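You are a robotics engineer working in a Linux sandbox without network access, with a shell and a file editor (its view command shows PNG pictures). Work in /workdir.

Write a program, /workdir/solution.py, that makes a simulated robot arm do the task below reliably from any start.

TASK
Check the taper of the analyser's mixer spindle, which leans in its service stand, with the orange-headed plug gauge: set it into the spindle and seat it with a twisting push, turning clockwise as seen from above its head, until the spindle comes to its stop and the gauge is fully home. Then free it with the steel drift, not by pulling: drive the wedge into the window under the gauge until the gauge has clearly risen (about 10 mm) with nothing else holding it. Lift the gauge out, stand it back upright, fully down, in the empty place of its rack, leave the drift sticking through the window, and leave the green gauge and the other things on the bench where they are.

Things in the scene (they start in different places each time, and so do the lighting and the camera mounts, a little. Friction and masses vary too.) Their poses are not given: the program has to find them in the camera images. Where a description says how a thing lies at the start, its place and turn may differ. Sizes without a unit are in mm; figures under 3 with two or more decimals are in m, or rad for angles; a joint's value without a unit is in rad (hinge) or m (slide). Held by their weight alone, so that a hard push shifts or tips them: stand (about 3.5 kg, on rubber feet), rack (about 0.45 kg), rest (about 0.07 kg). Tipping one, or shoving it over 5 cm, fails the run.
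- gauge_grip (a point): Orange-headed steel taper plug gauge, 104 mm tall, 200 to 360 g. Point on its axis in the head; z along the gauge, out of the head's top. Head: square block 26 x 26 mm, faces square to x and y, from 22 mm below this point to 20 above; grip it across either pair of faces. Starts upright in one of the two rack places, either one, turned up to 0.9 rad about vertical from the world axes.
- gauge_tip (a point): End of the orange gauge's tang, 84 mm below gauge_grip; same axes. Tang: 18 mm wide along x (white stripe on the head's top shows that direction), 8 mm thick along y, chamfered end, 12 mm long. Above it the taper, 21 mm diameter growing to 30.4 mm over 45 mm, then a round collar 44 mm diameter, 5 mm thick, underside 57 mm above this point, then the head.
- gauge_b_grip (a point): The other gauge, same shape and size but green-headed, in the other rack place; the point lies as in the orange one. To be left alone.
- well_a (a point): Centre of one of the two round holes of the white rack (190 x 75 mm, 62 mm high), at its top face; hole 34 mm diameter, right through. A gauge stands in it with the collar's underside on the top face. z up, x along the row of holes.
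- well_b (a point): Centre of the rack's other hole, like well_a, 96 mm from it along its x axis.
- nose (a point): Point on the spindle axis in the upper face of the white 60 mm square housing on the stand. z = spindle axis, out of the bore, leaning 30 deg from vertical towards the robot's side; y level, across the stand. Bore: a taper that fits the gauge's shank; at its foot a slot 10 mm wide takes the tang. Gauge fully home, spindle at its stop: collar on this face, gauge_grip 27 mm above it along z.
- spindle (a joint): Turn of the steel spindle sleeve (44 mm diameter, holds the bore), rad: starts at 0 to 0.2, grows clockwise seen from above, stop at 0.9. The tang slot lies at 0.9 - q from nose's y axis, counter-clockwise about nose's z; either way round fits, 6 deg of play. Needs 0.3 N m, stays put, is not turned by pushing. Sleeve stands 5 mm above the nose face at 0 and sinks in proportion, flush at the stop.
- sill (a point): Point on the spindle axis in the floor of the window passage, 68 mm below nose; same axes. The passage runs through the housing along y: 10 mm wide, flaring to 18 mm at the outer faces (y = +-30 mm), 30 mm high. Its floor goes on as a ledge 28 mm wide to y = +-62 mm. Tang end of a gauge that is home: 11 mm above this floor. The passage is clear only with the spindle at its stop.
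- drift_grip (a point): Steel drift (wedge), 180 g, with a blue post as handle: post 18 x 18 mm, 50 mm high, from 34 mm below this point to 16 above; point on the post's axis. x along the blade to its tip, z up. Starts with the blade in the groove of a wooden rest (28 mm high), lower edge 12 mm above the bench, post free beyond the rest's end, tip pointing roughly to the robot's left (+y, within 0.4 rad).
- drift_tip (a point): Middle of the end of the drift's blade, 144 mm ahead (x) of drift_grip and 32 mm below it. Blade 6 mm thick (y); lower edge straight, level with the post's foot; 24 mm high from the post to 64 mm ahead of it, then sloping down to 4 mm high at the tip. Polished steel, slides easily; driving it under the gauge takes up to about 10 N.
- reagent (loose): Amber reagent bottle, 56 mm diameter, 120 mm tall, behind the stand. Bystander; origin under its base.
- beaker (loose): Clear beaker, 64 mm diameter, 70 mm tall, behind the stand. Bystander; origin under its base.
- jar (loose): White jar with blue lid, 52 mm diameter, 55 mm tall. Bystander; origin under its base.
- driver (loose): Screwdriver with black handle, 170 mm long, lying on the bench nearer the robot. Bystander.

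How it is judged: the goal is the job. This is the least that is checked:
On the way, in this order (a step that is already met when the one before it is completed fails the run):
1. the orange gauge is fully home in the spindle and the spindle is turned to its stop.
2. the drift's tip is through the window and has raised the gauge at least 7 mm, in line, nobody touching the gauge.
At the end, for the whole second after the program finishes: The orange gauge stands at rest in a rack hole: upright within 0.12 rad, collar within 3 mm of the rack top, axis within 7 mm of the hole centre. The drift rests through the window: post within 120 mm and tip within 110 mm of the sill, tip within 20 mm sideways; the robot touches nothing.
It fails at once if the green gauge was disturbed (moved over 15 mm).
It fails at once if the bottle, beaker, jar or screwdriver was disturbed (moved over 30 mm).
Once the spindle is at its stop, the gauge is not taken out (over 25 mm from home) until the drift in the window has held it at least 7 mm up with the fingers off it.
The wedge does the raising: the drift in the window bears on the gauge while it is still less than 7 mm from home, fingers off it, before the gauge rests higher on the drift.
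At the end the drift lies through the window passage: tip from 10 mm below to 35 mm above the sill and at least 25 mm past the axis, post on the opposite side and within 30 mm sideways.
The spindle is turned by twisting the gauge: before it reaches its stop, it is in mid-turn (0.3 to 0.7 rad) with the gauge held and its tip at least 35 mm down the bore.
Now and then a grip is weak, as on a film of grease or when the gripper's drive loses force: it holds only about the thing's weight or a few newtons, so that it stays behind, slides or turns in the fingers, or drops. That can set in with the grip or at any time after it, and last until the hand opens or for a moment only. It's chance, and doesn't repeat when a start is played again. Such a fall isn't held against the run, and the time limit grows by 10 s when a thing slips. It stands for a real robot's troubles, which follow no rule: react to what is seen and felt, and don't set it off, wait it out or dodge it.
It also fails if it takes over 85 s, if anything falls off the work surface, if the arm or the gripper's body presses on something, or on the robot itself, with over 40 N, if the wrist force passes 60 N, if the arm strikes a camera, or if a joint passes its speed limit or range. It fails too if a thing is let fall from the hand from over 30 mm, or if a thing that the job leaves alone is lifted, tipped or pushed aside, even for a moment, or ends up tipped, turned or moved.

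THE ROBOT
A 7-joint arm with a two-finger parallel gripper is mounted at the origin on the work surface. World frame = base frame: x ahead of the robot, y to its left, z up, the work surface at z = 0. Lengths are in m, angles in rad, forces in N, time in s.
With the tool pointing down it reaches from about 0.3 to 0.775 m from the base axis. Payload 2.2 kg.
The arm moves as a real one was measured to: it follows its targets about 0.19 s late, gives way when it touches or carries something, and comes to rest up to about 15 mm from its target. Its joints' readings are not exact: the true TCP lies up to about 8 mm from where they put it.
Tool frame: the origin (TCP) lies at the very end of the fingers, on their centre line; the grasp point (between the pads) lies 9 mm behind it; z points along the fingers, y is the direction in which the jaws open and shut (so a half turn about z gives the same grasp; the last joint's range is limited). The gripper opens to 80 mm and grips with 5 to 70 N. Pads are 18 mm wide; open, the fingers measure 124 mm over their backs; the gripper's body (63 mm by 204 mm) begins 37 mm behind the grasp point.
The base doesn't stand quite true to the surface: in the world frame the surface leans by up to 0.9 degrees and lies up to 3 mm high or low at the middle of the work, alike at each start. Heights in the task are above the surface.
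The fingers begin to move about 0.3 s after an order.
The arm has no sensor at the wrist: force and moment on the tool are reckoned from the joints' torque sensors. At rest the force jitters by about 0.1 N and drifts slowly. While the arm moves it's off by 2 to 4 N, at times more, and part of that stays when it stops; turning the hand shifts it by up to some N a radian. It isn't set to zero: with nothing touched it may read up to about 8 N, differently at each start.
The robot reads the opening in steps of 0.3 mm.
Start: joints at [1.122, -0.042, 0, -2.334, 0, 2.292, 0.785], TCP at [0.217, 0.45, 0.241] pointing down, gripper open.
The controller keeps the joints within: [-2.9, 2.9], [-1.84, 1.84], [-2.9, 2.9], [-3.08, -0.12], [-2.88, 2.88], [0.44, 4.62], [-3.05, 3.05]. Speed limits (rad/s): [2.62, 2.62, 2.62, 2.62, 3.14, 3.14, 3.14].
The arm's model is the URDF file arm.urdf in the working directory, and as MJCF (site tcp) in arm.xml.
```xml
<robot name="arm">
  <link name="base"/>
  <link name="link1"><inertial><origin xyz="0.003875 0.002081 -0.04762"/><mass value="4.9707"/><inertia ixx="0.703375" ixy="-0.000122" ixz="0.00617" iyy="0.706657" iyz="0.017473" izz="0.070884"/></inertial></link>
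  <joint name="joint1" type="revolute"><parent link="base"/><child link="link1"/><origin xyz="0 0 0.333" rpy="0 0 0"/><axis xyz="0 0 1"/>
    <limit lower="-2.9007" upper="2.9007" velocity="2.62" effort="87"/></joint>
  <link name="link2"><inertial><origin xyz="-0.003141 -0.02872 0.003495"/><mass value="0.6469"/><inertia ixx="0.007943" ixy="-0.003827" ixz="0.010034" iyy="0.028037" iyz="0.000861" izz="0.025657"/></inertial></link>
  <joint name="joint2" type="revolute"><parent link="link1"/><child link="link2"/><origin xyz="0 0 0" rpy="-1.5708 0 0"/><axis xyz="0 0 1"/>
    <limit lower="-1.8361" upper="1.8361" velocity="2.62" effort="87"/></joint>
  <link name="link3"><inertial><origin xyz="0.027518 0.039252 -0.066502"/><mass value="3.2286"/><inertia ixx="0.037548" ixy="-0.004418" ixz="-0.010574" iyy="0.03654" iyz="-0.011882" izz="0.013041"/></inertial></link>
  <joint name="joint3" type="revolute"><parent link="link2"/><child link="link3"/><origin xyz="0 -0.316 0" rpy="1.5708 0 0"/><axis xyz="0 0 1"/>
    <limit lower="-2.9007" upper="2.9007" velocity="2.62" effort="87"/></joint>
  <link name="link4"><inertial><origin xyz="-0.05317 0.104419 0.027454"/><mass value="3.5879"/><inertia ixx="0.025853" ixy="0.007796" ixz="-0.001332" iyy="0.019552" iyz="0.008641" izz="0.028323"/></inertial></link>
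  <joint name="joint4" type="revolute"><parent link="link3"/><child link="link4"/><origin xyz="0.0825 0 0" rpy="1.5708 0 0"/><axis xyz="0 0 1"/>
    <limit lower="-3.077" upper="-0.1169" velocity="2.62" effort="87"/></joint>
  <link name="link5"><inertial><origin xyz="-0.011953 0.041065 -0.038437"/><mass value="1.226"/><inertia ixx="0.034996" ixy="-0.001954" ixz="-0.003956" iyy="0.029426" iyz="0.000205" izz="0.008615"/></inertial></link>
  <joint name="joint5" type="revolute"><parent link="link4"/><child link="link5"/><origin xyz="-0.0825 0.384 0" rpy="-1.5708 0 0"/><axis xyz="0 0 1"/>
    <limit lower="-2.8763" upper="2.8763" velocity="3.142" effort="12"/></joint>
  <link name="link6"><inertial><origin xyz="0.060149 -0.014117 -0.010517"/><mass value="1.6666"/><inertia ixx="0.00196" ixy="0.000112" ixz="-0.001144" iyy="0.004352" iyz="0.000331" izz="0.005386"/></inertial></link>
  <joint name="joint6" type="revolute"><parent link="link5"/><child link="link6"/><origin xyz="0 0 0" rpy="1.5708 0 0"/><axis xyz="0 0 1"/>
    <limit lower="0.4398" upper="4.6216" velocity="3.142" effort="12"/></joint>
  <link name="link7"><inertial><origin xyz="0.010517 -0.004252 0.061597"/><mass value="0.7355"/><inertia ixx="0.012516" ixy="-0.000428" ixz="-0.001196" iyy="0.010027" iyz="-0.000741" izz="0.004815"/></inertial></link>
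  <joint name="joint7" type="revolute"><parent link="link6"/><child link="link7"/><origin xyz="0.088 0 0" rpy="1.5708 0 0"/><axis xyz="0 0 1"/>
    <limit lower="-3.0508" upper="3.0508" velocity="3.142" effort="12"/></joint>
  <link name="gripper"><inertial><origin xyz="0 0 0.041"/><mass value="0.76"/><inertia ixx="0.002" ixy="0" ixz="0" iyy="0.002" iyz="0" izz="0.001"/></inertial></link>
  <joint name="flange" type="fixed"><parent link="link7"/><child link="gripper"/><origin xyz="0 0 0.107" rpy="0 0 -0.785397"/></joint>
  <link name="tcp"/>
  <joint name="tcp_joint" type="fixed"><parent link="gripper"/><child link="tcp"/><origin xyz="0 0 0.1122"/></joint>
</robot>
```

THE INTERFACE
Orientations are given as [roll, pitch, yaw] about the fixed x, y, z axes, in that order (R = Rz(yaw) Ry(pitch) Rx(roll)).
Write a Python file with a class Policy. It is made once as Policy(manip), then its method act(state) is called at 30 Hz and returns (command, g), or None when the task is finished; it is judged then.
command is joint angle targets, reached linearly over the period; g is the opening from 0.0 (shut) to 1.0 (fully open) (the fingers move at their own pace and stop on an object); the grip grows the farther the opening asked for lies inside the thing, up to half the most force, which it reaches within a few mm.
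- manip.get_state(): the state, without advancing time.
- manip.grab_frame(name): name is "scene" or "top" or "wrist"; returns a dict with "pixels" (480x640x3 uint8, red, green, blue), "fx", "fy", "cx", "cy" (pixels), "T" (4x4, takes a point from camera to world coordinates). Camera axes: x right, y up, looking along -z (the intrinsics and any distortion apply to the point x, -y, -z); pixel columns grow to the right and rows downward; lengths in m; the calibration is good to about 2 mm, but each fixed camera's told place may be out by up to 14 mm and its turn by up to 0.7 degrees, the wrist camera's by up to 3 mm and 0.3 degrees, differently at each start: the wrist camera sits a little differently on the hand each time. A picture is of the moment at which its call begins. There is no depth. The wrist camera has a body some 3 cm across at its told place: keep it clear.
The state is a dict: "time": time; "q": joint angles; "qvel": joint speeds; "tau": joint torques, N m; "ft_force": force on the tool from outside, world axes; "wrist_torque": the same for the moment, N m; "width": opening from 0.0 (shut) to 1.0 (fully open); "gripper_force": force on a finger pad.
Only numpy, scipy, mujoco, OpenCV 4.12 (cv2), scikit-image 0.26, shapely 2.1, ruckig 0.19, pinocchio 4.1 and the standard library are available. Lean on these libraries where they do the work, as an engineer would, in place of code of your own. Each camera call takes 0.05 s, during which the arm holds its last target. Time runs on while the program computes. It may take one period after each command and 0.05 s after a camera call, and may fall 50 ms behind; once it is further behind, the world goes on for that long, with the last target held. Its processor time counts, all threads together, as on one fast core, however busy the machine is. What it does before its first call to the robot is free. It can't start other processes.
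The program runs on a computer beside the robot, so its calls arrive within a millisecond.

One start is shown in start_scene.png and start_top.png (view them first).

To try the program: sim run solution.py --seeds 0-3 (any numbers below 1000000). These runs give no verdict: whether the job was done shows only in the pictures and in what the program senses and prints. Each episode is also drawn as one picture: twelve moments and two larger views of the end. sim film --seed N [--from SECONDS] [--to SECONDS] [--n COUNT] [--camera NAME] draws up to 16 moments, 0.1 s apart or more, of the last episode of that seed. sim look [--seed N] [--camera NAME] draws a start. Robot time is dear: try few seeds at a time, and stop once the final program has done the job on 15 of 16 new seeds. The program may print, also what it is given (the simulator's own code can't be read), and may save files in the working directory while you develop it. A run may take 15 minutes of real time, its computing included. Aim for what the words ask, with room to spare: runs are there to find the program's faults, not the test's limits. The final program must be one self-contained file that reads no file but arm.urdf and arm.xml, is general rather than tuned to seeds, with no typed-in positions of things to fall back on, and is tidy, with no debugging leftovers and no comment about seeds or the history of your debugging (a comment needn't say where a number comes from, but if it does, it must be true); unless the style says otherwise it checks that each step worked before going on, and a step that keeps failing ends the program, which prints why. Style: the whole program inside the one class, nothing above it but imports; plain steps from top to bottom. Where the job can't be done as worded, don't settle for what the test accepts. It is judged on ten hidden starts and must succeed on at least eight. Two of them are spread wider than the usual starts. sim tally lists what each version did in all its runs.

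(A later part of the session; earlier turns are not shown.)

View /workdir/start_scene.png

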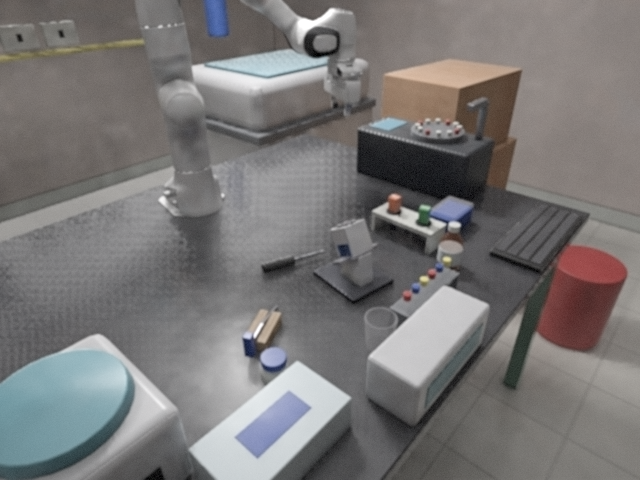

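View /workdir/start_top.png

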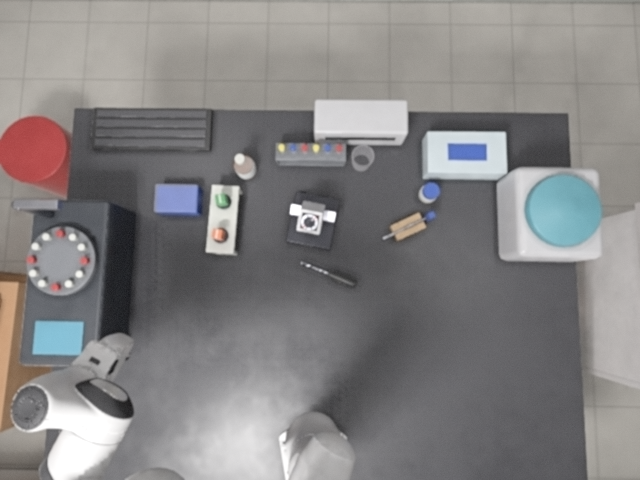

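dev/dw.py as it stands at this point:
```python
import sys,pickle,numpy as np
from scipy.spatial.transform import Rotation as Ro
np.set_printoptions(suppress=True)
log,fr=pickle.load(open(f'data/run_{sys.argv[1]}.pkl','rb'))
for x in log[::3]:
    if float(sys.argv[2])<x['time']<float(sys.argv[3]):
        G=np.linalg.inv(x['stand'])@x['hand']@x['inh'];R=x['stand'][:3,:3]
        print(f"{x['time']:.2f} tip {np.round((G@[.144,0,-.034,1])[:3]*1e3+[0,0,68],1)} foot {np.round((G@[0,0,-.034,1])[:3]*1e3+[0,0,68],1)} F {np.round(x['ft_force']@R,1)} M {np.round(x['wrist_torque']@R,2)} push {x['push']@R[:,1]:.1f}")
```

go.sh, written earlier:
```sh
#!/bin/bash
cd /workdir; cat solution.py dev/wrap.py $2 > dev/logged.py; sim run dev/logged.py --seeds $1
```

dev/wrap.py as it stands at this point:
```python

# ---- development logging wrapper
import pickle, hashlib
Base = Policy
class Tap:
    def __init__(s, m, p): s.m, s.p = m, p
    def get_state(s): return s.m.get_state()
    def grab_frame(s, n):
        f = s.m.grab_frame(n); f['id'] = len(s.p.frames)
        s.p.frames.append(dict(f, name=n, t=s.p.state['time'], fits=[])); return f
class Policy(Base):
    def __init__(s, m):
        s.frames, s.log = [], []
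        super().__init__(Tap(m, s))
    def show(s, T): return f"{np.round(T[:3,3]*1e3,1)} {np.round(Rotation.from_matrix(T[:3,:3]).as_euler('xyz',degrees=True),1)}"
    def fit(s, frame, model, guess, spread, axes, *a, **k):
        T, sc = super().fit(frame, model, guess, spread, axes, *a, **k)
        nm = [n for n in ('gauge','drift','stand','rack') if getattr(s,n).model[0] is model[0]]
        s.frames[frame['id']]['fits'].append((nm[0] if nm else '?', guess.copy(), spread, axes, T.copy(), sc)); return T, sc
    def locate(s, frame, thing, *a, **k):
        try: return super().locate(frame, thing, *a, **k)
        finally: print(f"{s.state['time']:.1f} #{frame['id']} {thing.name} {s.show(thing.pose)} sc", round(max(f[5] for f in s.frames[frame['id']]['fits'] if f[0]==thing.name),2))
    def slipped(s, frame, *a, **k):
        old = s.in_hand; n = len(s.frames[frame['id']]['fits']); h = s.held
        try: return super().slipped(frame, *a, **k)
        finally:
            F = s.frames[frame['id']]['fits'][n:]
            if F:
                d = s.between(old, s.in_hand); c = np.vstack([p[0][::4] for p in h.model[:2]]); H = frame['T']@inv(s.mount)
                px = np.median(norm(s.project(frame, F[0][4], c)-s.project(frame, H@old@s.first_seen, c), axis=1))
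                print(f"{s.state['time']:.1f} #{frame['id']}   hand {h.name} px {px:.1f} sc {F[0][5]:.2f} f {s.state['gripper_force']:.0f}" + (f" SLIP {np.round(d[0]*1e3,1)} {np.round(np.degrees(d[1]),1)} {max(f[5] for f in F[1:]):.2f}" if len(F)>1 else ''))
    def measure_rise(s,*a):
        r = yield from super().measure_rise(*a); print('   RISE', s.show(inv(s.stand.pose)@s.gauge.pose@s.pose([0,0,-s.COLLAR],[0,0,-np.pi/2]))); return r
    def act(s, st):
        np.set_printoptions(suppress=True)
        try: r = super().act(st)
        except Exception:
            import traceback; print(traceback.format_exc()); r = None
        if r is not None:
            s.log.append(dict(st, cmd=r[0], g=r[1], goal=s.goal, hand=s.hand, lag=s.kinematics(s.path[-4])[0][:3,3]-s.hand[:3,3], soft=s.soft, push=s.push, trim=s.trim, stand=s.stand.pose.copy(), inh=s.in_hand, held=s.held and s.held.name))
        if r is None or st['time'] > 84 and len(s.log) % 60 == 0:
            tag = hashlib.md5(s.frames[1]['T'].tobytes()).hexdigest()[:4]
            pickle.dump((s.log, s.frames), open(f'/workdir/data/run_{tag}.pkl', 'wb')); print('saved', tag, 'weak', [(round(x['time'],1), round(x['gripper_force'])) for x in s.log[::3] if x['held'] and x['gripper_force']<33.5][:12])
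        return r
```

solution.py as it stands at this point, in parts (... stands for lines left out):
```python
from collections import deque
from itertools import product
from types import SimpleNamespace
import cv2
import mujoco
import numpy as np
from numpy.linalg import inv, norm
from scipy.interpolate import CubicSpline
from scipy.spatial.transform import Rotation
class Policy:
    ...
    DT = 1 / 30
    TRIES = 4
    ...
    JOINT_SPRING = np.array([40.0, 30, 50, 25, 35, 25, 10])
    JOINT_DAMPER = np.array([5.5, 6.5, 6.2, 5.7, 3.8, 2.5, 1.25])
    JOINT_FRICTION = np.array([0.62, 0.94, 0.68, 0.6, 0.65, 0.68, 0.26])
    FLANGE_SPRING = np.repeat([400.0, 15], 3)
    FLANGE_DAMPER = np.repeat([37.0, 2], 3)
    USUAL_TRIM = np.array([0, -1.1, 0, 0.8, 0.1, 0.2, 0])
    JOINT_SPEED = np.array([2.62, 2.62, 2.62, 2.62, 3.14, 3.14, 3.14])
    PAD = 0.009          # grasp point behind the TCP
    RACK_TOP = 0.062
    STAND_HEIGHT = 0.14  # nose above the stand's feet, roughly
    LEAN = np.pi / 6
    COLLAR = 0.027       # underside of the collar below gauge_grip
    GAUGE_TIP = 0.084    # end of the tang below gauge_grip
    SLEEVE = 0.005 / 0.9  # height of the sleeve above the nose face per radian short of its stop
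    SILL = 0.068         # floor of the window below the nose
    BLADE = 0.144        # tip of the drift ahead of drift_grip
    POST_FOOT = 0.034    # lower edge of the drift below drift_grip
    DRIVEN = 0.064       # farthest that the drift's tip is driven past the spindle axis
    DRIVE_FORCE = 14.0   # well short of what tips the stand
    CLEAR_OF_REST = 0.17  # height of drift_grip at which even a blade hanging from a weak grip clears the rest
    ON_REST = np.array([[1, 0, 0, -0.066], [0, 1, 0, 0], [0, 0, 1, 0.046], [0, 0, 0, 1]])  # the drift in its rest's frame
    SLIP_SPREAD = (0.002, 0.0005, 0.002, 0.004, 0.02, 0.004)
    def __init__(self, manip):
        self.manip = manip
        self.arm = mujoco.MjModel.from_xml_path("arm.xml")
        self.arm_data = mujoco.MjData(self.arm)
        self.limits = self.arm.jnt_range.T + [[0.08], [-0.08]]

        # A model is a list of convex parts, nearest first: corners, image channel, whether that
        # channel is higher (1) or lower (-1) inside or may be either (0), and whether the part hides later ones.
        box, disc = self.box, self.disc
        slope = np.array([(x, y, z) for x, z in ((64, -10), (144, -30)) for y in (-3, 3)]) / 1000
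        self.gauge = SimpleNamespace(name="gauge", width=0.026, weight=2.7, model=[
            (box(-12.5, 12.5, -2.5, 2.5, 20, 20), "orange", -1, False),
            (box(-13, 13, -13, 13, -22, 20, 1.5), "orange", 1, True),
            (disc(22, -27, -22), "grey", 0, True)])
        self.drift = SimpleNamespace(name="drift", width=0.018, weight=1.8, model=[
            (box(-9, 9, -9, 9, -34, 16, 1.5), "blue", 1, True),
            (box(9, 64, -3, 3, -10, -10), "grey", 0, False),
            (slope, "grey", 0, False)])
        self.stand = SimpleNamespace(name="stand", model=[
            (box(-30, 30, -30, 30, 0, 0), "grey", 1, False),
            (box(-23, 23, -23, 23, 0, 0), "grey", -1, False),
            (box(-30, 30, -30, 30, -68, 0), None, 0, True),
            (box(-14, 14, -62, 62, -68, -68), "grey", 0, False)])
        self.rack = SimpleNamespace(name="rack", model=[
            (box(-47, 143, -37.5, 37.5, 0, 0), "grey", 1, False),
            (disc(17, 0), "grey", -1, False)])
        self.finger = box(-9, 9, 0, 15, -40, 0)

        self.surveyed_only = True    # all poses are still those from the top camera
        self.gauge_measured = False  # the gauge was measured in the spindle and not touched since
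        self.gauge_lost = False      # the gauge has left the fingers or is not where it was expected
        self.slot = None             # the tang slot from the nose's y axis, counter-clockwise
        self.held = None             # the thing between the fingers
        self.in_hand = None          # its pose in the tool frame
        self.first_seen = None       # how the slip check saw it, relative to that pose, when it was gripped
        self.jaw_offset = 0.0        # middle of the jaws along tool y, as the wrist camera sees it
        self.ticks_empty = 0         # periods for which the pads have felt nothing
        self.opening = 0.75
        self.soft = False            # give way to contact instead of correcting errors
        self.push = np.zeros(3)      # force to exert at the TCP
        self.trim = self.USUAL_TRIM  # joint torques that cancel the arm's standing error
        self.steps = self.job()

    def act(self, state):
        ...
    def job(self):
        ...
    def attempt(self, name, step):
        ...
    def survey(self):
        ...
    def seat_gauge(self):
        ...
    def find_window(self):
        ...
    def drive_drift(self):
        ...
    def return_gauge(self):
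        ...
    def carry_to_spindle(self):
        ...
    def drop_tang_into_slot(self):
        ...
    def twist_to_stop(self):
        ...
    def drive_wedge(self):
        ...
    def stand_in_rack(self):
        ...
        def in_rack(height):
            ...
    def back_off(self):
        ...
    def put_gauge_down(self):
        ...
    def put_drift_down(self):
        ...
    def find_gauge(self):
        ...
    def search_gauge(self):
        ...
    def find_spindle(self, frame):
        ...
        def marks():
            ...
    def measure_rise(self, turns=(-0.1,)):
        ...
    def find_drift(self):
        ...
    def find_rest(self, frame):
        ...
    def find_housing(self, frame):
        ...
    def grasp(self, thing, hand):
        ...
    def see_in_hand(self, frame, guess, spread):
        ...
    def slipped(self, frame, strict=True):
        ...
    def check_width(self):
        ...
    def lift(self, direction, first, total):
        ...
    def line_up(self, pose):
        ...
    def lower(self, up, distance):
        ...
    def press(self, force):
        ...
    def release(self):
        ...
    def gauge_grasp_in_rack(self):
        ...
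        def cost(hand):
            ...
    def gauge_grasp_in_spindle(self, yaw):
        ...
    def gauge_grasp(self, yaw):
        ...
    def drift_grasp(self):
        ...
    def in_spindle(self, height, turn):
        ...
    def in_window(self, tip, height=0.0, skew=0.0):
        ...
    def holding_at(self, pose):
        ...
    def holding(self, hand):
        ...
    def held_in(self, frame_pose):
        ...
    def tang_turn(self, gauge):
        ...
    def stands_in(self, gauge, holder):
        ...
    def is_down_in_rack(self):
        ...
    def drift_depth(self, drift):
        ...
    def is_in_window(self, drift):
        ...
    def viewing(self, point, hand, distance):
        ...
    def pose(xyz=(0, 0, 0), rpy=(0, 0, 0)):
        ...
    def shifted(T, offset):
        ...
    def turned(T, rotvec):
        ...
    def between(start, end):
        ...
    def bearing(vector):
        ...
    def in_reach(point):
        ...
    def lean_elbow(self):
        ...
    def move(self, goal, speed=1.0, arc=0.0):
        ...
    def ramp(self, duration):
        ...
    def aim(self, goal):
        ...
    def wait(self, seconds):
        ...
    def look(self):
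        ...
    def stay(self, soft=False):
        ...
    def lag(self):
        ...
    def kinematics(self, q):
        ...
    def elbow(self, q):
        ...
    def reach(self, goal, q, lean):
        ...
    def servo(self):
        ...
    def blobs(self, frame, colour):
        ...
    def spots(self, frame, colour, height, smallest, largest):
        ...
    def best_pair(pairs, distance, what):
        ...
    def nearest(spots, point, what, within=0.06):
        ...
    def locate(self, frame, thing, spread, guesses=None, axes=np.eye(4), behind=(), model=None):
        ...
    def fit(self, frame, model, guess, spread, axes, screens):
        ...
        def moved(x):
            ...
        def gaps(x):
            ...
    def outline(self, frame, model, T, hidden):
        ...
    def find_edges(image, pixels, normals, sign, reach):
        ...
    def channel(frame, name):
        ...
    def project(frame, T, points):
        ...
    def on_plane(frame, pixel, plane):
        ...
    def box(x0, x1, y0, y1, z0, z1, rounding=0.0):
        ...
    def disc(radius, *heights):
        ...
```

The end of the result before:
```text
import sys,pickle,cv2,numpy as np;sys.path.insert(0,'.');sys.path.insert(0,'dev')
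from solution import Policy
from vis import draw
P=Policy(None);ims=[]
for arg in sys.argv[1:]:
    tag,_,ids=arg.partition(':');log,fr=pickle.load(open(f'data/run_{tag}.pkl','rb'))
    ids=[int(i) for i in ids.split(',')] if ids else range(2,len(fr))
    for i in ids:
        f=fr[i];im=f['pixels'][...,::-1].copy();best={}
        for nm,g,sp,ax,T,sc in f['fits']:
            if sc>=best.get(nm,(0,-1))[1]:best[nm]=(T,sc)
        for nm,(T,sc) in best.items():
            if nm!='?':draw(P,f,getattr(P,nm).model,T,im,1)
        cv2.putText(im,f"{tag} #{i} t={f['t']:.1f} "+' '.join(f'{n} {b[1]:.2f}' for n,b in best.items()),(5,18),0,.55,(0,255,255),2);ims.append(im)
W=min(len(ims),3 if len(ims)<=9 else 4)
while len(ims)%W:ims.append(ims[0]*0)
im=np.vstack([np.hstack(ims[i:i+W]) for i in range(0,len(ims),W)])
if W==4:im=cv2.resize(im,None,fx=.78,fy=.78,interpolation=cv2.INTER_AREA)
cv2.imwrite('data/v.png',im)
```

```bash
cd /workdir && cat > dev/planA.py <<'EOF'
PLAN={'0118':{('twist_to_stop',1):(.3,9,.3),('lift',3):(0.3,9,.1)},
      '291d':{('drive_wedge',1):(.6,9,.1),('stand_in_rack',1):(.6,.9,.17)},
      'e6f7':{('carry_to_spindle',1):(.6,.9,.17),('line_up',2):(.2,9,.15)}}
EOF
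cat dev/inj.py dev/planA.py > dev/x.py; dev/go.sh 4-6 dev/x.py 2>&1 | cut -c1-170
```

```text
seed 4: ran (8.18 s, 0.05 s of it while the program computed)
  peaks (forces smoothed over 0.04 s; joint_speed as a share of its limit): {'wrist_N': 3.77, 'joint_speed': 0.62}
  printed:
    2.6 #2 gauge [452.2 246.6  83.1] [  0.1   0.1 164.2] sc 0.93
    3.6 #3 gauge [451.1 247.6  85.6] [  0.2   0.2 164.2] sc 0.84
    5.9 #5   hand gauge px 1.2 sc 0.82 f 35
    Traceback (most recent call last):
      File "/workdir/dev/logged.py", line 991, in act
        try: r = super().act(st)
                 ~~~~~~~~~~~^^^^
      File "/workdir/dev/logged.py", line 96, in act
        next(self.steps)
        ~~~~^^^^^^^^^^^^
      File "/workdir/dev/logged.py", line 110, in job
        yield from self.attempt("seat the gauge", self.seat_gauge)
      File "/workdir/dev/logged.py", line 122, in attempt
        yield from step()
      File "/workdir/dev/logged.py", line 149, in seat_gauge
        yield from self.carry_to_spindle()
      File "/workdir/dev/logged.py", line 211, in carry_to_spindle
        if (inv(self.stand.pose) @ self.holding_at(self.in_spindle(0, self.slot)))[0, 0] < 0:
                                                   ~~~~~~~~~~~~~~~^^^^^^^^^^^^^^
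      File "/workdir/dev/logged.py", line 599, in in_spindle
        return self.stand.pose @ self.pose([0, 0, self.COLLAR + height], [0, 0, np.pi / 2 + turn])
                                                                                ~~~~~~~~~~^~~~~~
    TypeError: unsupported operand type(s) for +: 'float' and 'NoneType'
    
    saved 0118 weak []
seed 5: ran (8.62 s, 0.06 s of it while the program computed)
  peaks (forces smoothed over 0.04 s; joint_speed as a share of its limit): {'wrist_N': 3.84, 'joint_speed': 0.62}
  printed:
    2.9 #2 gauge [504.1 364.1  83.2] [  0.    0.2 144.2] sc 0.94
    4.1 #3 gauge [503.8 364.6  85.1] [ -0.    0.5 143.7] sc 0.88
    6.3 #5   hand gauge px 0.9 sc 0.89 f 35
    >>> inject carry_to_spindle at 7.9 (0.6, 0.9, 0.17)
    Traceback (most recent call last):
      File "/workdir/dev/logged.py", line 991, in act
        try: r = super().act(st)
                 ~~~~~~~~~~~^^^^
      File "/workdir/dev/logged.py", line 96, in act
        next(self.steps)
        ~~~~^^^^^^^^^^^^
      File "/workdir/dev/logged.py", line 110, in job
        yield from self.attempt("seat the gauge", self.seat_gauge)
      File "/workdir/dev/logged.py", line 122, in attempt
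        yield from step()
      File "/workdir/dev/logged.py", line 149, in seat_gauge
        yield from self.carry_to_spindle()
      File "/workdir/dev/logged.py", line 211, in carry_to_spindle
        if (inv(self.stand.pose) @ self.holding_at(self.in_spindle(0, self.slot)))[0, 0] < 0:
                                                   ~~~~~~~~~~~~~~~^^^^^^^^^^^^^^
      File "/workdir/dev/logged.py", line 599, in in_spindle
        return self.stand.pose @ self.pose([0, 0, self.COLLAR + height], [0, 0, np.pi / 2 + turn])
                                                                                ~~~~~~~~~~^~~~~~
    TypeError: unsupported operand type(s) for +: 'float' and 'NoneType'
    
    saved e6f7 weak []
seed 6: ran (8.27 s)
  peaks (forces smoothed over 0.04 s; joint_speed as a share of its limit): {'wrist_N': 4.89, 'joint_speed': 0.62}
  printed:
    2.8 #2 gauge [537.2 327.5  87.6] [-0.4 -0.  -5.2] sc 0.94
    3.7 #3 gauge [536.8 328.   89.3] [-0.4 -0.2 -5.1] sc 0.87
    6.0 #5   hand gauge px 0.2 sc 0.91 f 35
    Traceback (most recent call last):
      File "/workdir/dev/logged.py", line 991, in act
        try: r = super().act(st)
                 ~~~~~~~~~~~^^^^
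      File "/workdir/dev/logged.py", line 96, in act
        next(self.steps)
        ~~~~^^^^^^^^^^^^
      File "/workdir/dev/logged.py", line 110, in job
        yield from self.attempt("seat the gauge", self.seat_gauge)
      File "/workdir/dev/logged.py", line 122, in attempt
        yield from step()
      File "/workdir/dev/logged.py", line 149, in seat_gauge
        yield from self.carry_to_spindle()
      File "/workdir/dev/logged.py", line 211, in carry_to_spindle
        if (inv(self.stand.pose) @ self.holding_at(self.in_spindle(0, self.slot)))[0, 0] < 0:
                                                   ~~~~~~~~~~~~~~~^^^^^^^^^^^^^^
      File "/workdir/dev/logged.py", line 599, in in_spindle
        return self.stand.pose @ self.pose([0, 0, self.COLLAR + height], [0, 0, np.pi / 2 + turn])
                                                                                ~~~~~~~~~~^~~~~~
    TypeError: unsupported operand type(s) for +: 'float' and 'NoneType'
    
    saved 291d weak []
seed 4 drawn, picture: /workdir/pics/film_25_4.png
seed 5 drawn, picture: /workdir/pics/film_25_5.png
seed 6 drawn, picture: /workdir/pics/film_25_6.png
3 run
```

```bash
cd /workdir && sed -i "s|self.slot = None             # the tang slot from the nose's y axis, counter-clockwise|self.slot = 0.8              # the tang slot from the nose's y axis, counter-clockwise; mid-range until seen|" solution.py && dev/go.sh 4-6 dev/x.py 2>&1 | cut -c1-170
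```

```text
seed 4: ran (16.48 s, 0.08 s of it while the program computed)
  peaks (forces smoothed over 0.04 s; joint_speed as a share of its limit): {'wrist_N': 13.0, 'joint_speed': 0.62}
  printed:
    2.6 #2 gauge [452.2 246.7  83.2] [ -0.1  -0.1 -15.5] sc 0.94
    3.6 #3 gauge [451.1 247.6  85.6] [ -0.2  -0.3 -15.7] sc 0.85
    5.9 #5   hand gauge px 1.0 sc 0.85 f 35
    8.4 #6   hand gauge px 1.3 sc 0.96 f 35
    8.4 #6 stand [617.4  38.2 141.4] [ -1.7 -30.2  -8.4] sc 0.88
    9.2 #7   hand gauge px 1.3 sc 0.96 f 35
    >>> inject twist_to_stop at 11.5 (0.3, 9, 0.3)
    Traceback (most recent call last):
      File "/workdir/dev/logged.py", line 991, in act
        try: r = super().act(st)
                 ~~~~~~~~~~~^^^^
      File "/workdir/dev/logged.py", line 96, in act
        next(self.steps)
        ~~~~^^^^^^^^^^^^
      File "/workdir/dev/logged.py", line 110, in job
        yield from self.attempt("seat the gauge", self.seat_gauge)
      File "/workdir/dev/logged.py", line 122, in attempt
        yield from step()
      File "/workdir/dev/logged.py", line 154, in seat_gauge
        rise = yield from self.measure_rise(turns=(-0.1, 0.3, 0.7))
                          ~~~~~~~~~~~~~~~~~^^^^^^^^^^^^^^^^^^^^^^^^
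    TypeError: Policy.measure_rise() got an unexpected keyword argument 'turns'
    
    saved 0118 weak [(12.1, 9), (12.2, 8), (12.3, 8), (12.4, 8), (12.5, 8), (12.6, 8), (12.7, 8), (12.8, 8), (12.9, 8), (13.0, 8), (13.1, 8), (13.2, 8)]
seed 5: ran (18.06 s, 0.26 s of it while the program computed)
  peaks (forces smoothed over 0.04 s; joint_speed as a share of its limit): {'wrist_N': 15.48, 'joint_speed': 0.62}
  printed:
    2.9 #2 gauge [504.1 364.1  83.2] [  0.    0.2 144.2] sc 0.94
    4.1 #3 gauge [503.8 364.6  85.1] [ -0.    0.5 143.7] sc 0.88
    6.3 #5   hand gauge px 0.9 sc 0.89 f 35
    >>> inject carry_to_spindle at 7.9 (0.6, 0.9, 0.17)
    9.0 #6   hand gauge px 10.6 sc 0.09 f 2 SLIP [-4.3  0.1  6.8] [ -0.  -21.3   0. ] 0.88
    9.0 #6 stand [610.7  58.7 143.1] [ -1.5 -30.2  -4. ] sc 0.99
    10.6 #7   hand gauge px 2.1 sc 0.83 f 35
    Traceback (most recent call last):
      File "/workdir/dev/logged.py", line 991, in act
        try: r = super().act(st)
                 ~~~~~~~~~~~^^^^
      File "/workdir/dev/logged.py", line 96, in act
        next(self.steps)
        ~~~~^^^^^^^^^^^^
      File "/workdir/dev/logged.py", line 110, in job
        yield from self.attempt("seat the gauge", self.seat_gauge)
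      File "/workdir/dev/logged.py", line 122, in attempt
        yield from step()
      File "/workdir/dev/logged.py", line 154, in seat_gauge
        rise = yield from self.measure_rise(turns=(-0.1, 0.3, 0.7))
                          ~~~~~~~~~~~~~~~~~^^^^^^^^^^^^^^^^^^^^^^^^
    TypeError: Policy.measure_rise() got an unexpected keyword argument 'turns'
    
    saved e6f7 weak [(8.6, 2), (8.7, 2), (8.8, 1), (8.9, 2), (9.0, 2)]
seed 6: ran (16.43 s)
  peaks (forces smoothed over 0.04 s; joint_speed as a share of its limit): {'wrist_N': 13.68, 'joint_speed': 0.62}
  printed:
    2.8 #2 gauge [537.2 327.5  87.6] [-0.4 -0.  -5.2] sc 0.94
    3.7 #3 gauge [536.8 328.   89.3] [-0.4 -0.2 -5.1] sc 0.87
    6.0 #5   hand gauge px 0.2 sc 0.90 f 35
    8.6 #6   hand gauge px 3.1 sc 0.97 f 35
    8.6 #6 stand [608.7  63.8 145.1] [ -1.6 -30.1  -4.9] sc 0.94
    9.3 #7   hand gauge px 2.8 sc 0.98 f 35
    Traceback (most recent call last):
      File "/workdir/dev/logged.py", line 991, in act
        try: r = super().act(st)
                 ~~~~~~~~~~~^^^^
      File "/workdir/dev/logged.py", line 96, in act
        next(self.steps)
        ~~~~^^^^^^^^^^^^
      File "/workdir/dev/logged.py", line 110, in job
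        yield from self.attempt("seat the gauge", self.seat_gauge)
      File "/workdir/dev/logged.py", line 122, in attempt
        yield from step()
      File "/workdir/dev/logged.py", line 154, in seat_gauge
        rise = yield from self.measure_rise(turns=(-0.1, 0.3, 0.7))
                          ~~~~~~~~~~~~~~~~~^^^^^^^^^^^^^^^^^^^^^^^^
    TypeError: Policy.measure_rise() got an unexpected keyword argument 'turns'
    
    saved 291d weak []
seed 4 drawn, picture: /workdir/pics/film_28_4.png
seed 5 drawn, picture: /workdir/pics/film_28_5.png
seed 6 drawn, picture: /workdir/pics/film_28_6.png
3 run
```

```bash
cd /workdir && sed -i 's/def measure_rise(s,\*a):/def measure_rise(s,*a,**k):/; s/super().measure_rise(\*a)/super().measure_rise(*a,**k)/' dev/wrap.py && (python3 -m pyflakes solution.py 2>/dev/null; true) && dev/go.sh 6 dev/x.py 2>&1 | cut -c1-170
```

```text
seed 6: ran (53.62 s, 0.28 s of it while the program computed)
  peaks (forces smoothed over 0.04 s; joint_speed as a share of its limit): {'wrist_N': 16.09, 'joint_speed': 0.62}
  printed:
    2.8 #2 gauge [537.2 327.5  87.5] [  0.4   0.  174.6] sc 0.94
    3.8 #3 gauge [536.7 328.   89.2] [  0.4   0.2 174.8] sc 0.87
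    6.0 #5   hand gauge px 0.2 sc 0.90 f 35
    8.6 #6   hand gauge px 3.4 sc 0.97 f 35
    8.6 #6 stand [608.7  63.8 145.1] [ -1.6 -30.1  -4.9] sc 0.93
    9.4 #7   hand gauge px 3.2 sc 0.97 f 35
    15.3 #8 stand [608.7  64.4 144.7] [ -1.7 -30.2  -4.7] sc 0.88
    15.3 #8 gauge [594.8  66.6 167.8] [-30.3  -2.6  78.2] sc 0.91
       RISE [-0.4  0.4  0.1] [ 0.3 -0.1 -7.5]
    18.4 #9 stand [608.   61.2 143.5] [ -1.8 -30.   -4.7] sc 0.82
    20.1 #10 drift [ 416.1 -221.    49.8] [ 0.   0.1 86.4] sc 0.94
    21.0 #11 drift [ 415.6 -219.6   49.7] [-0.2  0.2 86.4] sc 0.88
    23.3 #13   hand drift px 3.5 sc 0.75 f 35
    25.6 #14   hand drift px 3.0 sc 0.79 f 35
    >>> inject drive_wedge at 27.6 (0.6, 9, 0.1)
    32.6 #15 stand [609.5  63.8 145.4] [ -1.9 -30.1  -4.8] sc 0.94
    32.6 #15 gauge [590.2  66.4 174.6] [-32.   -1.5  79.8] sc 0.89
       RISE [-1.3  0.   8.1] [ 0.5 -1.8 -5.4]
    Trying to drive the drift: the gauge has risen by only 8 mm.
    35.5 #16 drift [608.6 -30.  109.8] [-30.5  -1.   79.9] sc 0.94
    36.4 #17 drift [608.8 -29.3 109. ] [-30.5  -0.9  80.3] sc 0.82
    43.0 #19 stand [609.5  63.9 145.7] [ -2.  -30.1  -4.8] sc 0.95
    43.0 #19 gauge [588.9  66.7 175.5] [-33.1   1.4  84.2] sc 0.91
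       RISE [-1.7 -0.   9.3] [ 0.3 -3.  -0.2]
    The drift holds the gauge 9.2 mm up.
    43.6 #20 gauge [589.   66.4 174.3] [-33.2   1.2  84.7] sc 0.88
    46.0 #22   hand gauge px 0.5 sc 0.93 f 35
    >>> inject stand_in_rack at 47.2 (0.6, 0.9, 0.17)
    48.1 #23   hand gauge px 0.9 sc 0.95 f 6
    48.1 #23 rack [537.1 326.9  64.4] [   0.1    0.  -170.7] sc 0.95
    49.0 #24   hand gauge px 0.9 sc 0.94 f 35
    52.3 #25 gauge [537.2 326.1  89. ] [-0.8  0.7 90.9] sc 0.92
    52.3 #25 rack [537.1 328.6  65.9] [   0.1    0.  -170.7] sc 0.95
    Done: gauge seated, freed with the drift and back in its rack.
    saved 291d weak [(23.0, 19), (28.2, 2), (28.3, 2), (28.4, 2), (28.5, 2), (28.6, 2), (28.7, 2), (28.8, 2), (28.9, 2), (29.0, 3), (29.1, 3), (29.2, 4)]
seed 6 drawn, picture: /workdir/pics/film_29_6.png
1 run
```

```bash
cd /workdir && dev/go.sh 4-5 dev/x.py 2>&1 | cut -c1-170
```

```text
seed 4: ran (61.04 s, 0.29 s of it while the program computed)
  peaks (forces smoothed over 0.04 s; joint_speed as a share of its limit): {'wrist_N': 13.02, 'joint_speed': 0.62}
  printed:
    2.6 #2 gauge [452.2 246.6  83.1] [  0.1   0.1 164.2] sc 0.93
    3.6 #3 gauge [451.1 247.6  85.6] [  0.2   0.2 164.2] sc 0.84
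    5.9 #5   hand gauge px 1.2 sc 0.82 f 35
    8.4 #6   hand gauge px 1.0 sc 0.93 f 35
    8.4 #6 stand [617.4  38.2 141.4] [ -1.7 -30.2  -8.4] sc 0.9
    9.2 #7   hand gauge px 1.0 sc 0.96 f 35
    >>> inject twist_to_stop at 11.5 (0.3, 9, 0.3)
    15.3 #8 stand [618.6  38.6 141.2] [ -1.8 -30.3  -8.2] sc 0.86
    15.3 #8 gauge [604.9  41.7 164.2] [-30.4  -2.   75. ] sc 0.91
       RISE [-0.4  0.3 -0.1] [ 0.1 -0.1 -6.9]
    18.4 #9 stand [616.6  37.  139.7] [ -2.  -30.1  -8.2] sc 0.82
    22.3 #10 drift [ 558.8 -348.8   46.9] [  0.1   0.2 119. ] sc 0.93
    23.2 #11 drift [ 557.6 -347.8   46.5] [  0.1   0.3 118.8] sc 0.9
    25.4 #13   hand drift px 10.2 sc 0.59 f 5 SLIP [-5.1  0.4 13.6] [ 0.1 -0.9 -0.2] 0.91
    Trying to drive the drift: the drift slipped in the fingers.
    25.8 #14   hand drift px 2.2 sc 0.91 f 5
    30.4 #15 drift [ 558.8 -349.3   46.4] [  0.2   0.2 119. ] sc 0.94
    31.3 #16 drift [ 558.  -348.3   46.6] [  0.2   0.3 118.8] sc 0.91
    >>> inject lift at 33.3 (0.3, 9, 0.1)
    33.6 #18   hand drift px 5.7 sc 0.77 f 35
    Trying to drive the drift: the drift is not between the fingers.
    37.2 #19 drift [ 561.  -353.5   46.9] [  0.2   0.2 119. ] sc 0.94
    38.1 #20 drift [ 560.  -352.4   46.7] [  0.2   0.3 118.8] sc 0.89
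    40.4 #22   hand drift px 0.4 sc 0.89 f 35
    43.3 #23   hand drift px 2.2 sc 0.71 f 35
    50.4 #24 stand [617.7  44.2 141.3] [ -2.1 -30.3  -9.4] sc 0.91
    50.4 #24 gauge [597.5  48.7 170.5] [-32.9  -0.9  76.4] sc 0.89
       RISE [-1.9  0.   8.7] [ 0.7 -2.6 -4.1]
    The drift holds the gauge 8.7 mm up.
    51.1 #25 gauge [597.7  48.9 170.1] [-33.   -1.   76.6] sc 0.88
    53.4 #27   hand gauge px 0.1 sc 0.90 f 35
    55.4 #28   hand gauge px 0.7 sc 0.95 f 35
    55.4 #28 rack [451.6 246.2  60.9] [ -0.3  -0.5 -14.2] sc 1.0
    56.3 #29   hand gauge px 0.6 sc 0.97 f 35
    59.6 #30 gauge [452.9 246.   86.4] [-0.6  0.7 90.5] sc 0.89
    59.6 #30 rack [451.9 247.6  61. ] [ -0.5  -0.4 -14.2] sc 0.93
    Done: gauge seated, freed with the drift and back in its rack.
    saved 0118 weak [(12.1, 16), (12.2, 8), (12.2, 8), (12.3, 8), (12.4, 8), (12.6, 8), (12.7, 8), (12.8, 8), (12.8, 8), (12.9, 8), (13.1, 8), (13.2, 9)]
seed 5: ran (61.88 s, 0.47 s of it while the program computed)
  peaks (forces smoothed over 0.04 s; joint_speed as a share of its limit): {'wrist_N': 15.45, 'joint_speed': 0.62}
  printed:
    2.9 #2 gauge [504.1 364.1  83.2] [  0.    0.2 144.2] sc 0.93
    4.0 #3 gauge [503.8 364.6  85.2] [ -0.    0.5 143.7] sc 0.88
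    6.2 #5   hand gauge px 0.8 sc 0.91 f 35
    >>> inject carry_to_spindle at 7.9 (0.6, 0.9, 0.17)
    9.0 #6   hand gauge px 7.8 sc 0.10 f 2 SLIP [-4.4  0.   7. ] [ -0.  -21.1   0. ] 0.89
    9.0 #6 stand [610.7  58.7 143.1] [ -1.5 -30.2  -4. ] sc 0.99
    10.5 #7   hand gauge px 1.7 sc 0.83 f 35
    16.8 #8 stand [609.6  56.7 143.6] [ -1.7 -30.1  -3.9] sc 0.9
    16.8 #8 gauge [595.4  58.1 168. ] [-30.5  -2.   79.2] sc 0.92
       RISE [ 0.  -0.4  1.2] [-0.  -0.4 -6.9]
    18.5 #9 stand [608.2  58.  141.1] [ -1.7 -30.   -3.8] sc 0.94
    21.9 #10 drift [ 607.3 -309.7   48.1] [-0.1  0.2 85.6] sc 0.97
    22.8 #11 drift [ 606.7 -308.    48.4] [-0.3  0.3 85.4] sc 0.93
    25.1 #13   hand drift px 0.9 sc 0.89 f 35
    >>> inject line_up at 26.2 (0.2, 9, 0.15)
    27.9 #14   hand drift px 9.1 sc 0.21 f 3 SLIP [-6.3 -0.5  7.5] [  0.2 -63.7  -0.1] 0.82
    The drift slipped in the fingers.
    Trying to drive the drift: the grip on the drift does not hold.
    28.4 #15   hand drift px 1.4 sc 0.86 f 3
    31.3 #16   hand drift px 0.8 sc 0.82 f 2
    37.6 #17 drift [ 526.3 -350.9   37.4] [ 0.   0.5 89.8] sc 0.98
    38.6 #18 drift [ 526.3 -350.1   37.6] [-0.1  0.6 89.5] sc 0.94
    40.8 #20   hand drift px 0.3 sc 0.92 f 35
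    43.4 #21   hand drift px 4.4 sc 0.79 f 35
    50.8 #22 stand [609.7  62.2 143.1] [ -1.7 -30.2  -4.3] sc 0.89
    50.8 #22 gauge [589.2  65.2 172.9] [-33.3  -0.4  83.2] sc 0.9
       RISE [-1.4  0.7  9.2] [ 0.8 -3.1 -2.4]
    The drift holds the gauge 9.2 mm up.
    51.5 #23 gauge [589.5  65.1 172. ] [-33.3  -0.5  83.4] sc 0.88
    53.8 #25   hand gauge px 0.4 sc 0.94 f 35
    56.0 #26   hand gauge px 0.9 sc 0.99 f 35
    56.0 #26 rack [504.2 364.   60.7] [  0.    0.1 159.4] sc 0.96
    56.9 #27   hand gauge px 0.9 sc 0.96 f 35
    60.5 #28 gauge [505.6 363.9  85.3] [-1.   0.4 89.8] sc 0.93
    60.5 #28 rack [504.2 365.2  60.9] [  0.1   0.2 159.4] sc 0.95
    Done: gauge seated, freed with the drift and back in its rack.
    saved e6f7 weak [(8.5, 3), (8.6, 1), (8.7, 1), (8.8, 2), (8.9, 2), (26.8, 1), (26.9, 2), (27.0, 0), (27.1, 3), (27.2, 2), (27.3, 2), (27.4, 3)]
seed 4 drawn, picture: /workdir/pics/film_31_4.png
seed 5 drawn, picture: /workdir/pics/film_31_5.png
2 run
```

```bash
cd /workdir && python3 dev/dw.py 0118 44.5 48.8 | head -60; sim tally | tail -4
```

View /workdir/pics/film_31_5.png

```text
44.54 tip [ -1.2 -19.4   1.7] foot [  -0.6 -163.4    1.9] F [-4.6 -1.7 -1.4] M [-0.95  1.48  0.5 ] push 0.0
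44.64 tip [ -0.9 -16.    1.6] foot [  -0.5 -160.     1.4] F [-4.3 -1.3 -1.2] M [-0.91  1.45  0.57] push 0.0
44.74 tip [ -0.9 -15.7   1.5] foot [  -0.5 -159.7    1.4] F [-4.4 -1.8 -1.3] M [-0.92  1.5   0.58] push 0.1
44.84 tip [ -0.9 -14.3   1.4] foot [  -0.5 -158.3    1.3] F [-4.6 -2.5 -1.2] M [-1.1   1.5   0.55] push 0.4
44.94 tip [-0.9 -9.9  1.4] foot [  -0.4 -153.9    1.3] F [-5.8 -1.6 -1.6] M [-0.94  1.73  0.59] push 0.7
45.04 tip [-0.9 -5.5  1.6] foot [  -0.2 -149.5    1.3] F [-5.4 -1.5 -1.9] M [-0.92  1.67  0.58] push 0.7
45.14 tip [-0.9 -1.4  1.7] foot [  -0.1 -145.4    1.4] F [-5.5 -1.8 -2.4] M [-0.97  1.72  0.6 ] push 0.6
45.24 tip [-0.9  2.3  1.6] foot [  -0.1 -141.7    1.4] F [-6.  -3.3 -2.1] M [-1.22  1.8   0.56] push 0.4
45.34 tip [-0.9  5.6  1.5] foot [  -0.1 -138.4    1.3] F [-5.1 -3.2 -2.3] M [-1.19  1.63  0.54] push 0.2
45.44 tip [-0.9  8.5  1.2] foot [  -0.1 -135.5    1.2] F [-5.1 -2.8 -1.8] M [-1.13  1.61  0.54] push 0.1
45.54 tip [-0.9 11.2  0.8] foot [  -0.1 -132.8    1. ] F [-4.8 -3.  -1.8] M [-1.24  1.56  0.52] push 0.2
45.64 tip [-0.9 13.9  0.4] foot [  -0.2 -130.1    0.7] F [-4.6 -2.5 -2.4] M [-1.22  1.52  0.53] push 0.4
45.74 tip [-0.8 16.9 -0.1] foot [  -0.2 -127.1    0.4] F [-4.1 -2.9 -2.9] M [-1.39  1.47  0.5 ] push 0.9
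45.84 tip [-0.8 20.2 -0.6] foot [  -0.3 -123.8    0.1] F [-4.7 -3.9 -2.9] M [-1.66  1.49  0.44] push 1.3
45.94 tip [-0.8 23.8 -0.8] foot [  -0.4 -120.2   -0.1] F [-4.8 -4.  -2.5] M [-1.62  1.54  0.44] push 1.8
46.04 tip [-0.8 28.1 -0.7] foot [  -0.4 -115.9   -0.3] F [-5.3 -4.2 -3.4] M [-1.62  1.6   0.4 ] push 2.2
46.14 tip [-0.8 32.8 -0.6] foot [  -0.5 -111.2   -0.4] F [-5.3 -3.7 -4.6] M [-1.62  1.64  0.39] push 2.3
46.24 tip [-1.  37.5 -0.6] foot [  -0.8 -106.5   -0.6] F [-5.3 -3.2 -3.8] M [-1.56  1.6   0.39] push 2.1
46.34 tip [-1.2 41.7 -0.7] foot [  -1.  -102.3   -0.7] F [-4.5 -3.6 -3.2] M [-1.56  1.46  0.38] push 1.7
46.44 tip [-1.3 45.1 -0.7] foot [ -1.1 -98.9  -0.7] F [-4.9 -3.8 -3.6] M [-1.62  1.52  0.37] push 1.2
46.54 tip [-1.1 47.6 -0.8] foot [ -1.  -96.4  -0.6] F [-4.8 -3.7 -3.8] M [-1.56  1.54  0.37] push 0.9
46.64 tip [-0.9 48.9 -1.3] foot [ -0.8 -95.1  -0.6] F [-4.9 -5.2 -3.9] M [-1.78  1.55  0.39] push 1.1
46.74 tip [-0.7 49.3 -1.7] foot [ -0.8 -94.7  -0.7] F [-4.9 -5.6 -3.2] M [-1.73  1.54  0.43] push 1.9
46.84 tip [-0.6 50.2 -2. ] foot [ -0.8 -93.8  -0.7] F [-4.4 -7.5 -3.9] M [-2.03  1.49  0.41] push 3.4
46.94 tip [-0.5 51.4 -2.5] foot [ -1.  -92.6  -0.9] F [-4.3 -9.8 -4.5] M [-2.44  1.44  0.35] push 5.5
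47.04 tip [-0.6 52.9 -3. ] foot [ -1.3 -91.1  -1.3] F [ -3.7 -12.3  -5.6] M [-2.91  1.32  0.25] push 8.1
47.14 tip [-0.9 53.5 -3.1] foot [ -1.5 -90.5  -1.5] F [ -3.2 -13.6  -5.6] M [-3.07  1.22  0.16] push 10.7
47.24 tip [-1.4 54.9 -3.2] foot [ -1.8 -89.   -1.8] F [ -3.7 -14.7  -6.1] M [-3.22  1.31  0.18] push 13.0
47.34 tip [-2.4 58.9 -3.2] foot [ -2.3 -85.1  -2.4] F [ -4.2 -14.2  -6. ] M [-3.17  1.36  0.22] push 14.0
47.44 tip [-3.8 64.7 -2.7] foot [ -2.8 -79.3  -2.9] F [ -3.9 -14.2  -2.3] M [-3.01  1.31  0.27] push 12.2
47.54 tip [-4.2 66.6 -2.3] foot [ -2.8 -77.4  -2.7] F [ -3.5 -16.   -1.6] M [-3.4   1.25  0.23] push 7.0
47.64 tip [-3.9 66.3 -2.3] foot [ -2.6 -77.7  -2.6] F [ -4.6 -11.4  -5. ] M [-2.77  1.46  0.36] push 1.7
47.74 tip [-3.8 65.7 -2.3] foot [ -2.5 -78.3  -2.5] F [-4.7 -6.4 -6.6] M [-1.92  1.51  0.41] push 0.0
47.84 tip [-3.9 65.3 -2.5] foot [ -2.8 -78.7  -2.6] F [-3.5 -3.5 -4.8] M [-1.17  1.23  0.23] push 0.0
47.94 tip [-4.  65.3 -2.5] foot [ -2.8 -78.7  -2.7] F [-3.1 -3.1 -4.3] M [-1.1   1.19  0.22] push 0.0
48.04 tip [-4.  65.3 -2.5] foot [ -2.8 -78.7  -2.7] F [-3.4 -2.  -0. ] M [-0.77  1.25  0.27] push 0.0
48.14 tip [-4.  65.3 -2.5] foot [ -2.8 -78.7  -2.7] F [-3.9 -2.8 -0.3] M [-0.89  1.31  0.27] push 0.0
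48.24 tip [-4.  65.3 -2.5] foot [ -2.8 -78.7  -2.7] F [-3.6 -2.5 -0.2] M [-0.86  1.29  0.26] push 0.0
48.34 tip [-4.  65.3 -2.5] foot [ -2.8 -78.7  -2.7] F [-3.9 -2.2 -0.4] M [-0.84  1.31  0.28] push 0.0
48.44 tip [-4.  65.3 -2.5] foot [ -2.8 -78.7  -2.7] F [-3.5 -2.2 -0.3] M [-0.81  1.27  0.26] push 0.0
48.54 tip [-3.9 65.3 -2.5] foot [ -2.8 -78.7  -2.6] F [-3.3 -2.4 -1.1] M [-0.87  1.26  0.26] push 0.0
48.64 tip [-3.3 65.2  1.1] foot [ -2.4 -78.8   1. ] F [-3.2 -1.7 -2.3] M [-0.84  1.2   0.27] push 0.0
48.74 tip [-2.9 64.9 13.5] foot [ -2.  -79.1  13.5] F [-3.6 -0.9 -2.9] M [-0.65  1.28  0.33] push 0.0
version 13, dev/logged.py: 3 runs, on seeds 4-6; peak wrist force 5 N, highest fall 0 mm, largest shift of a thing to be left alone 0 mm
version 14, dev/logged.py: 3 runs, on seeds 4-6; peak wrist force 16 N, highest fall 0 mm, largest shift of a thing to be left alone 0 mm
version 15, dev/logged.py: 3 runs, on seeds 4-6; peak wrist force 16 N, highest fall 0 mm, largest shift of a thing to be left alone 35 mm
The program as it stands hasn't run.
```

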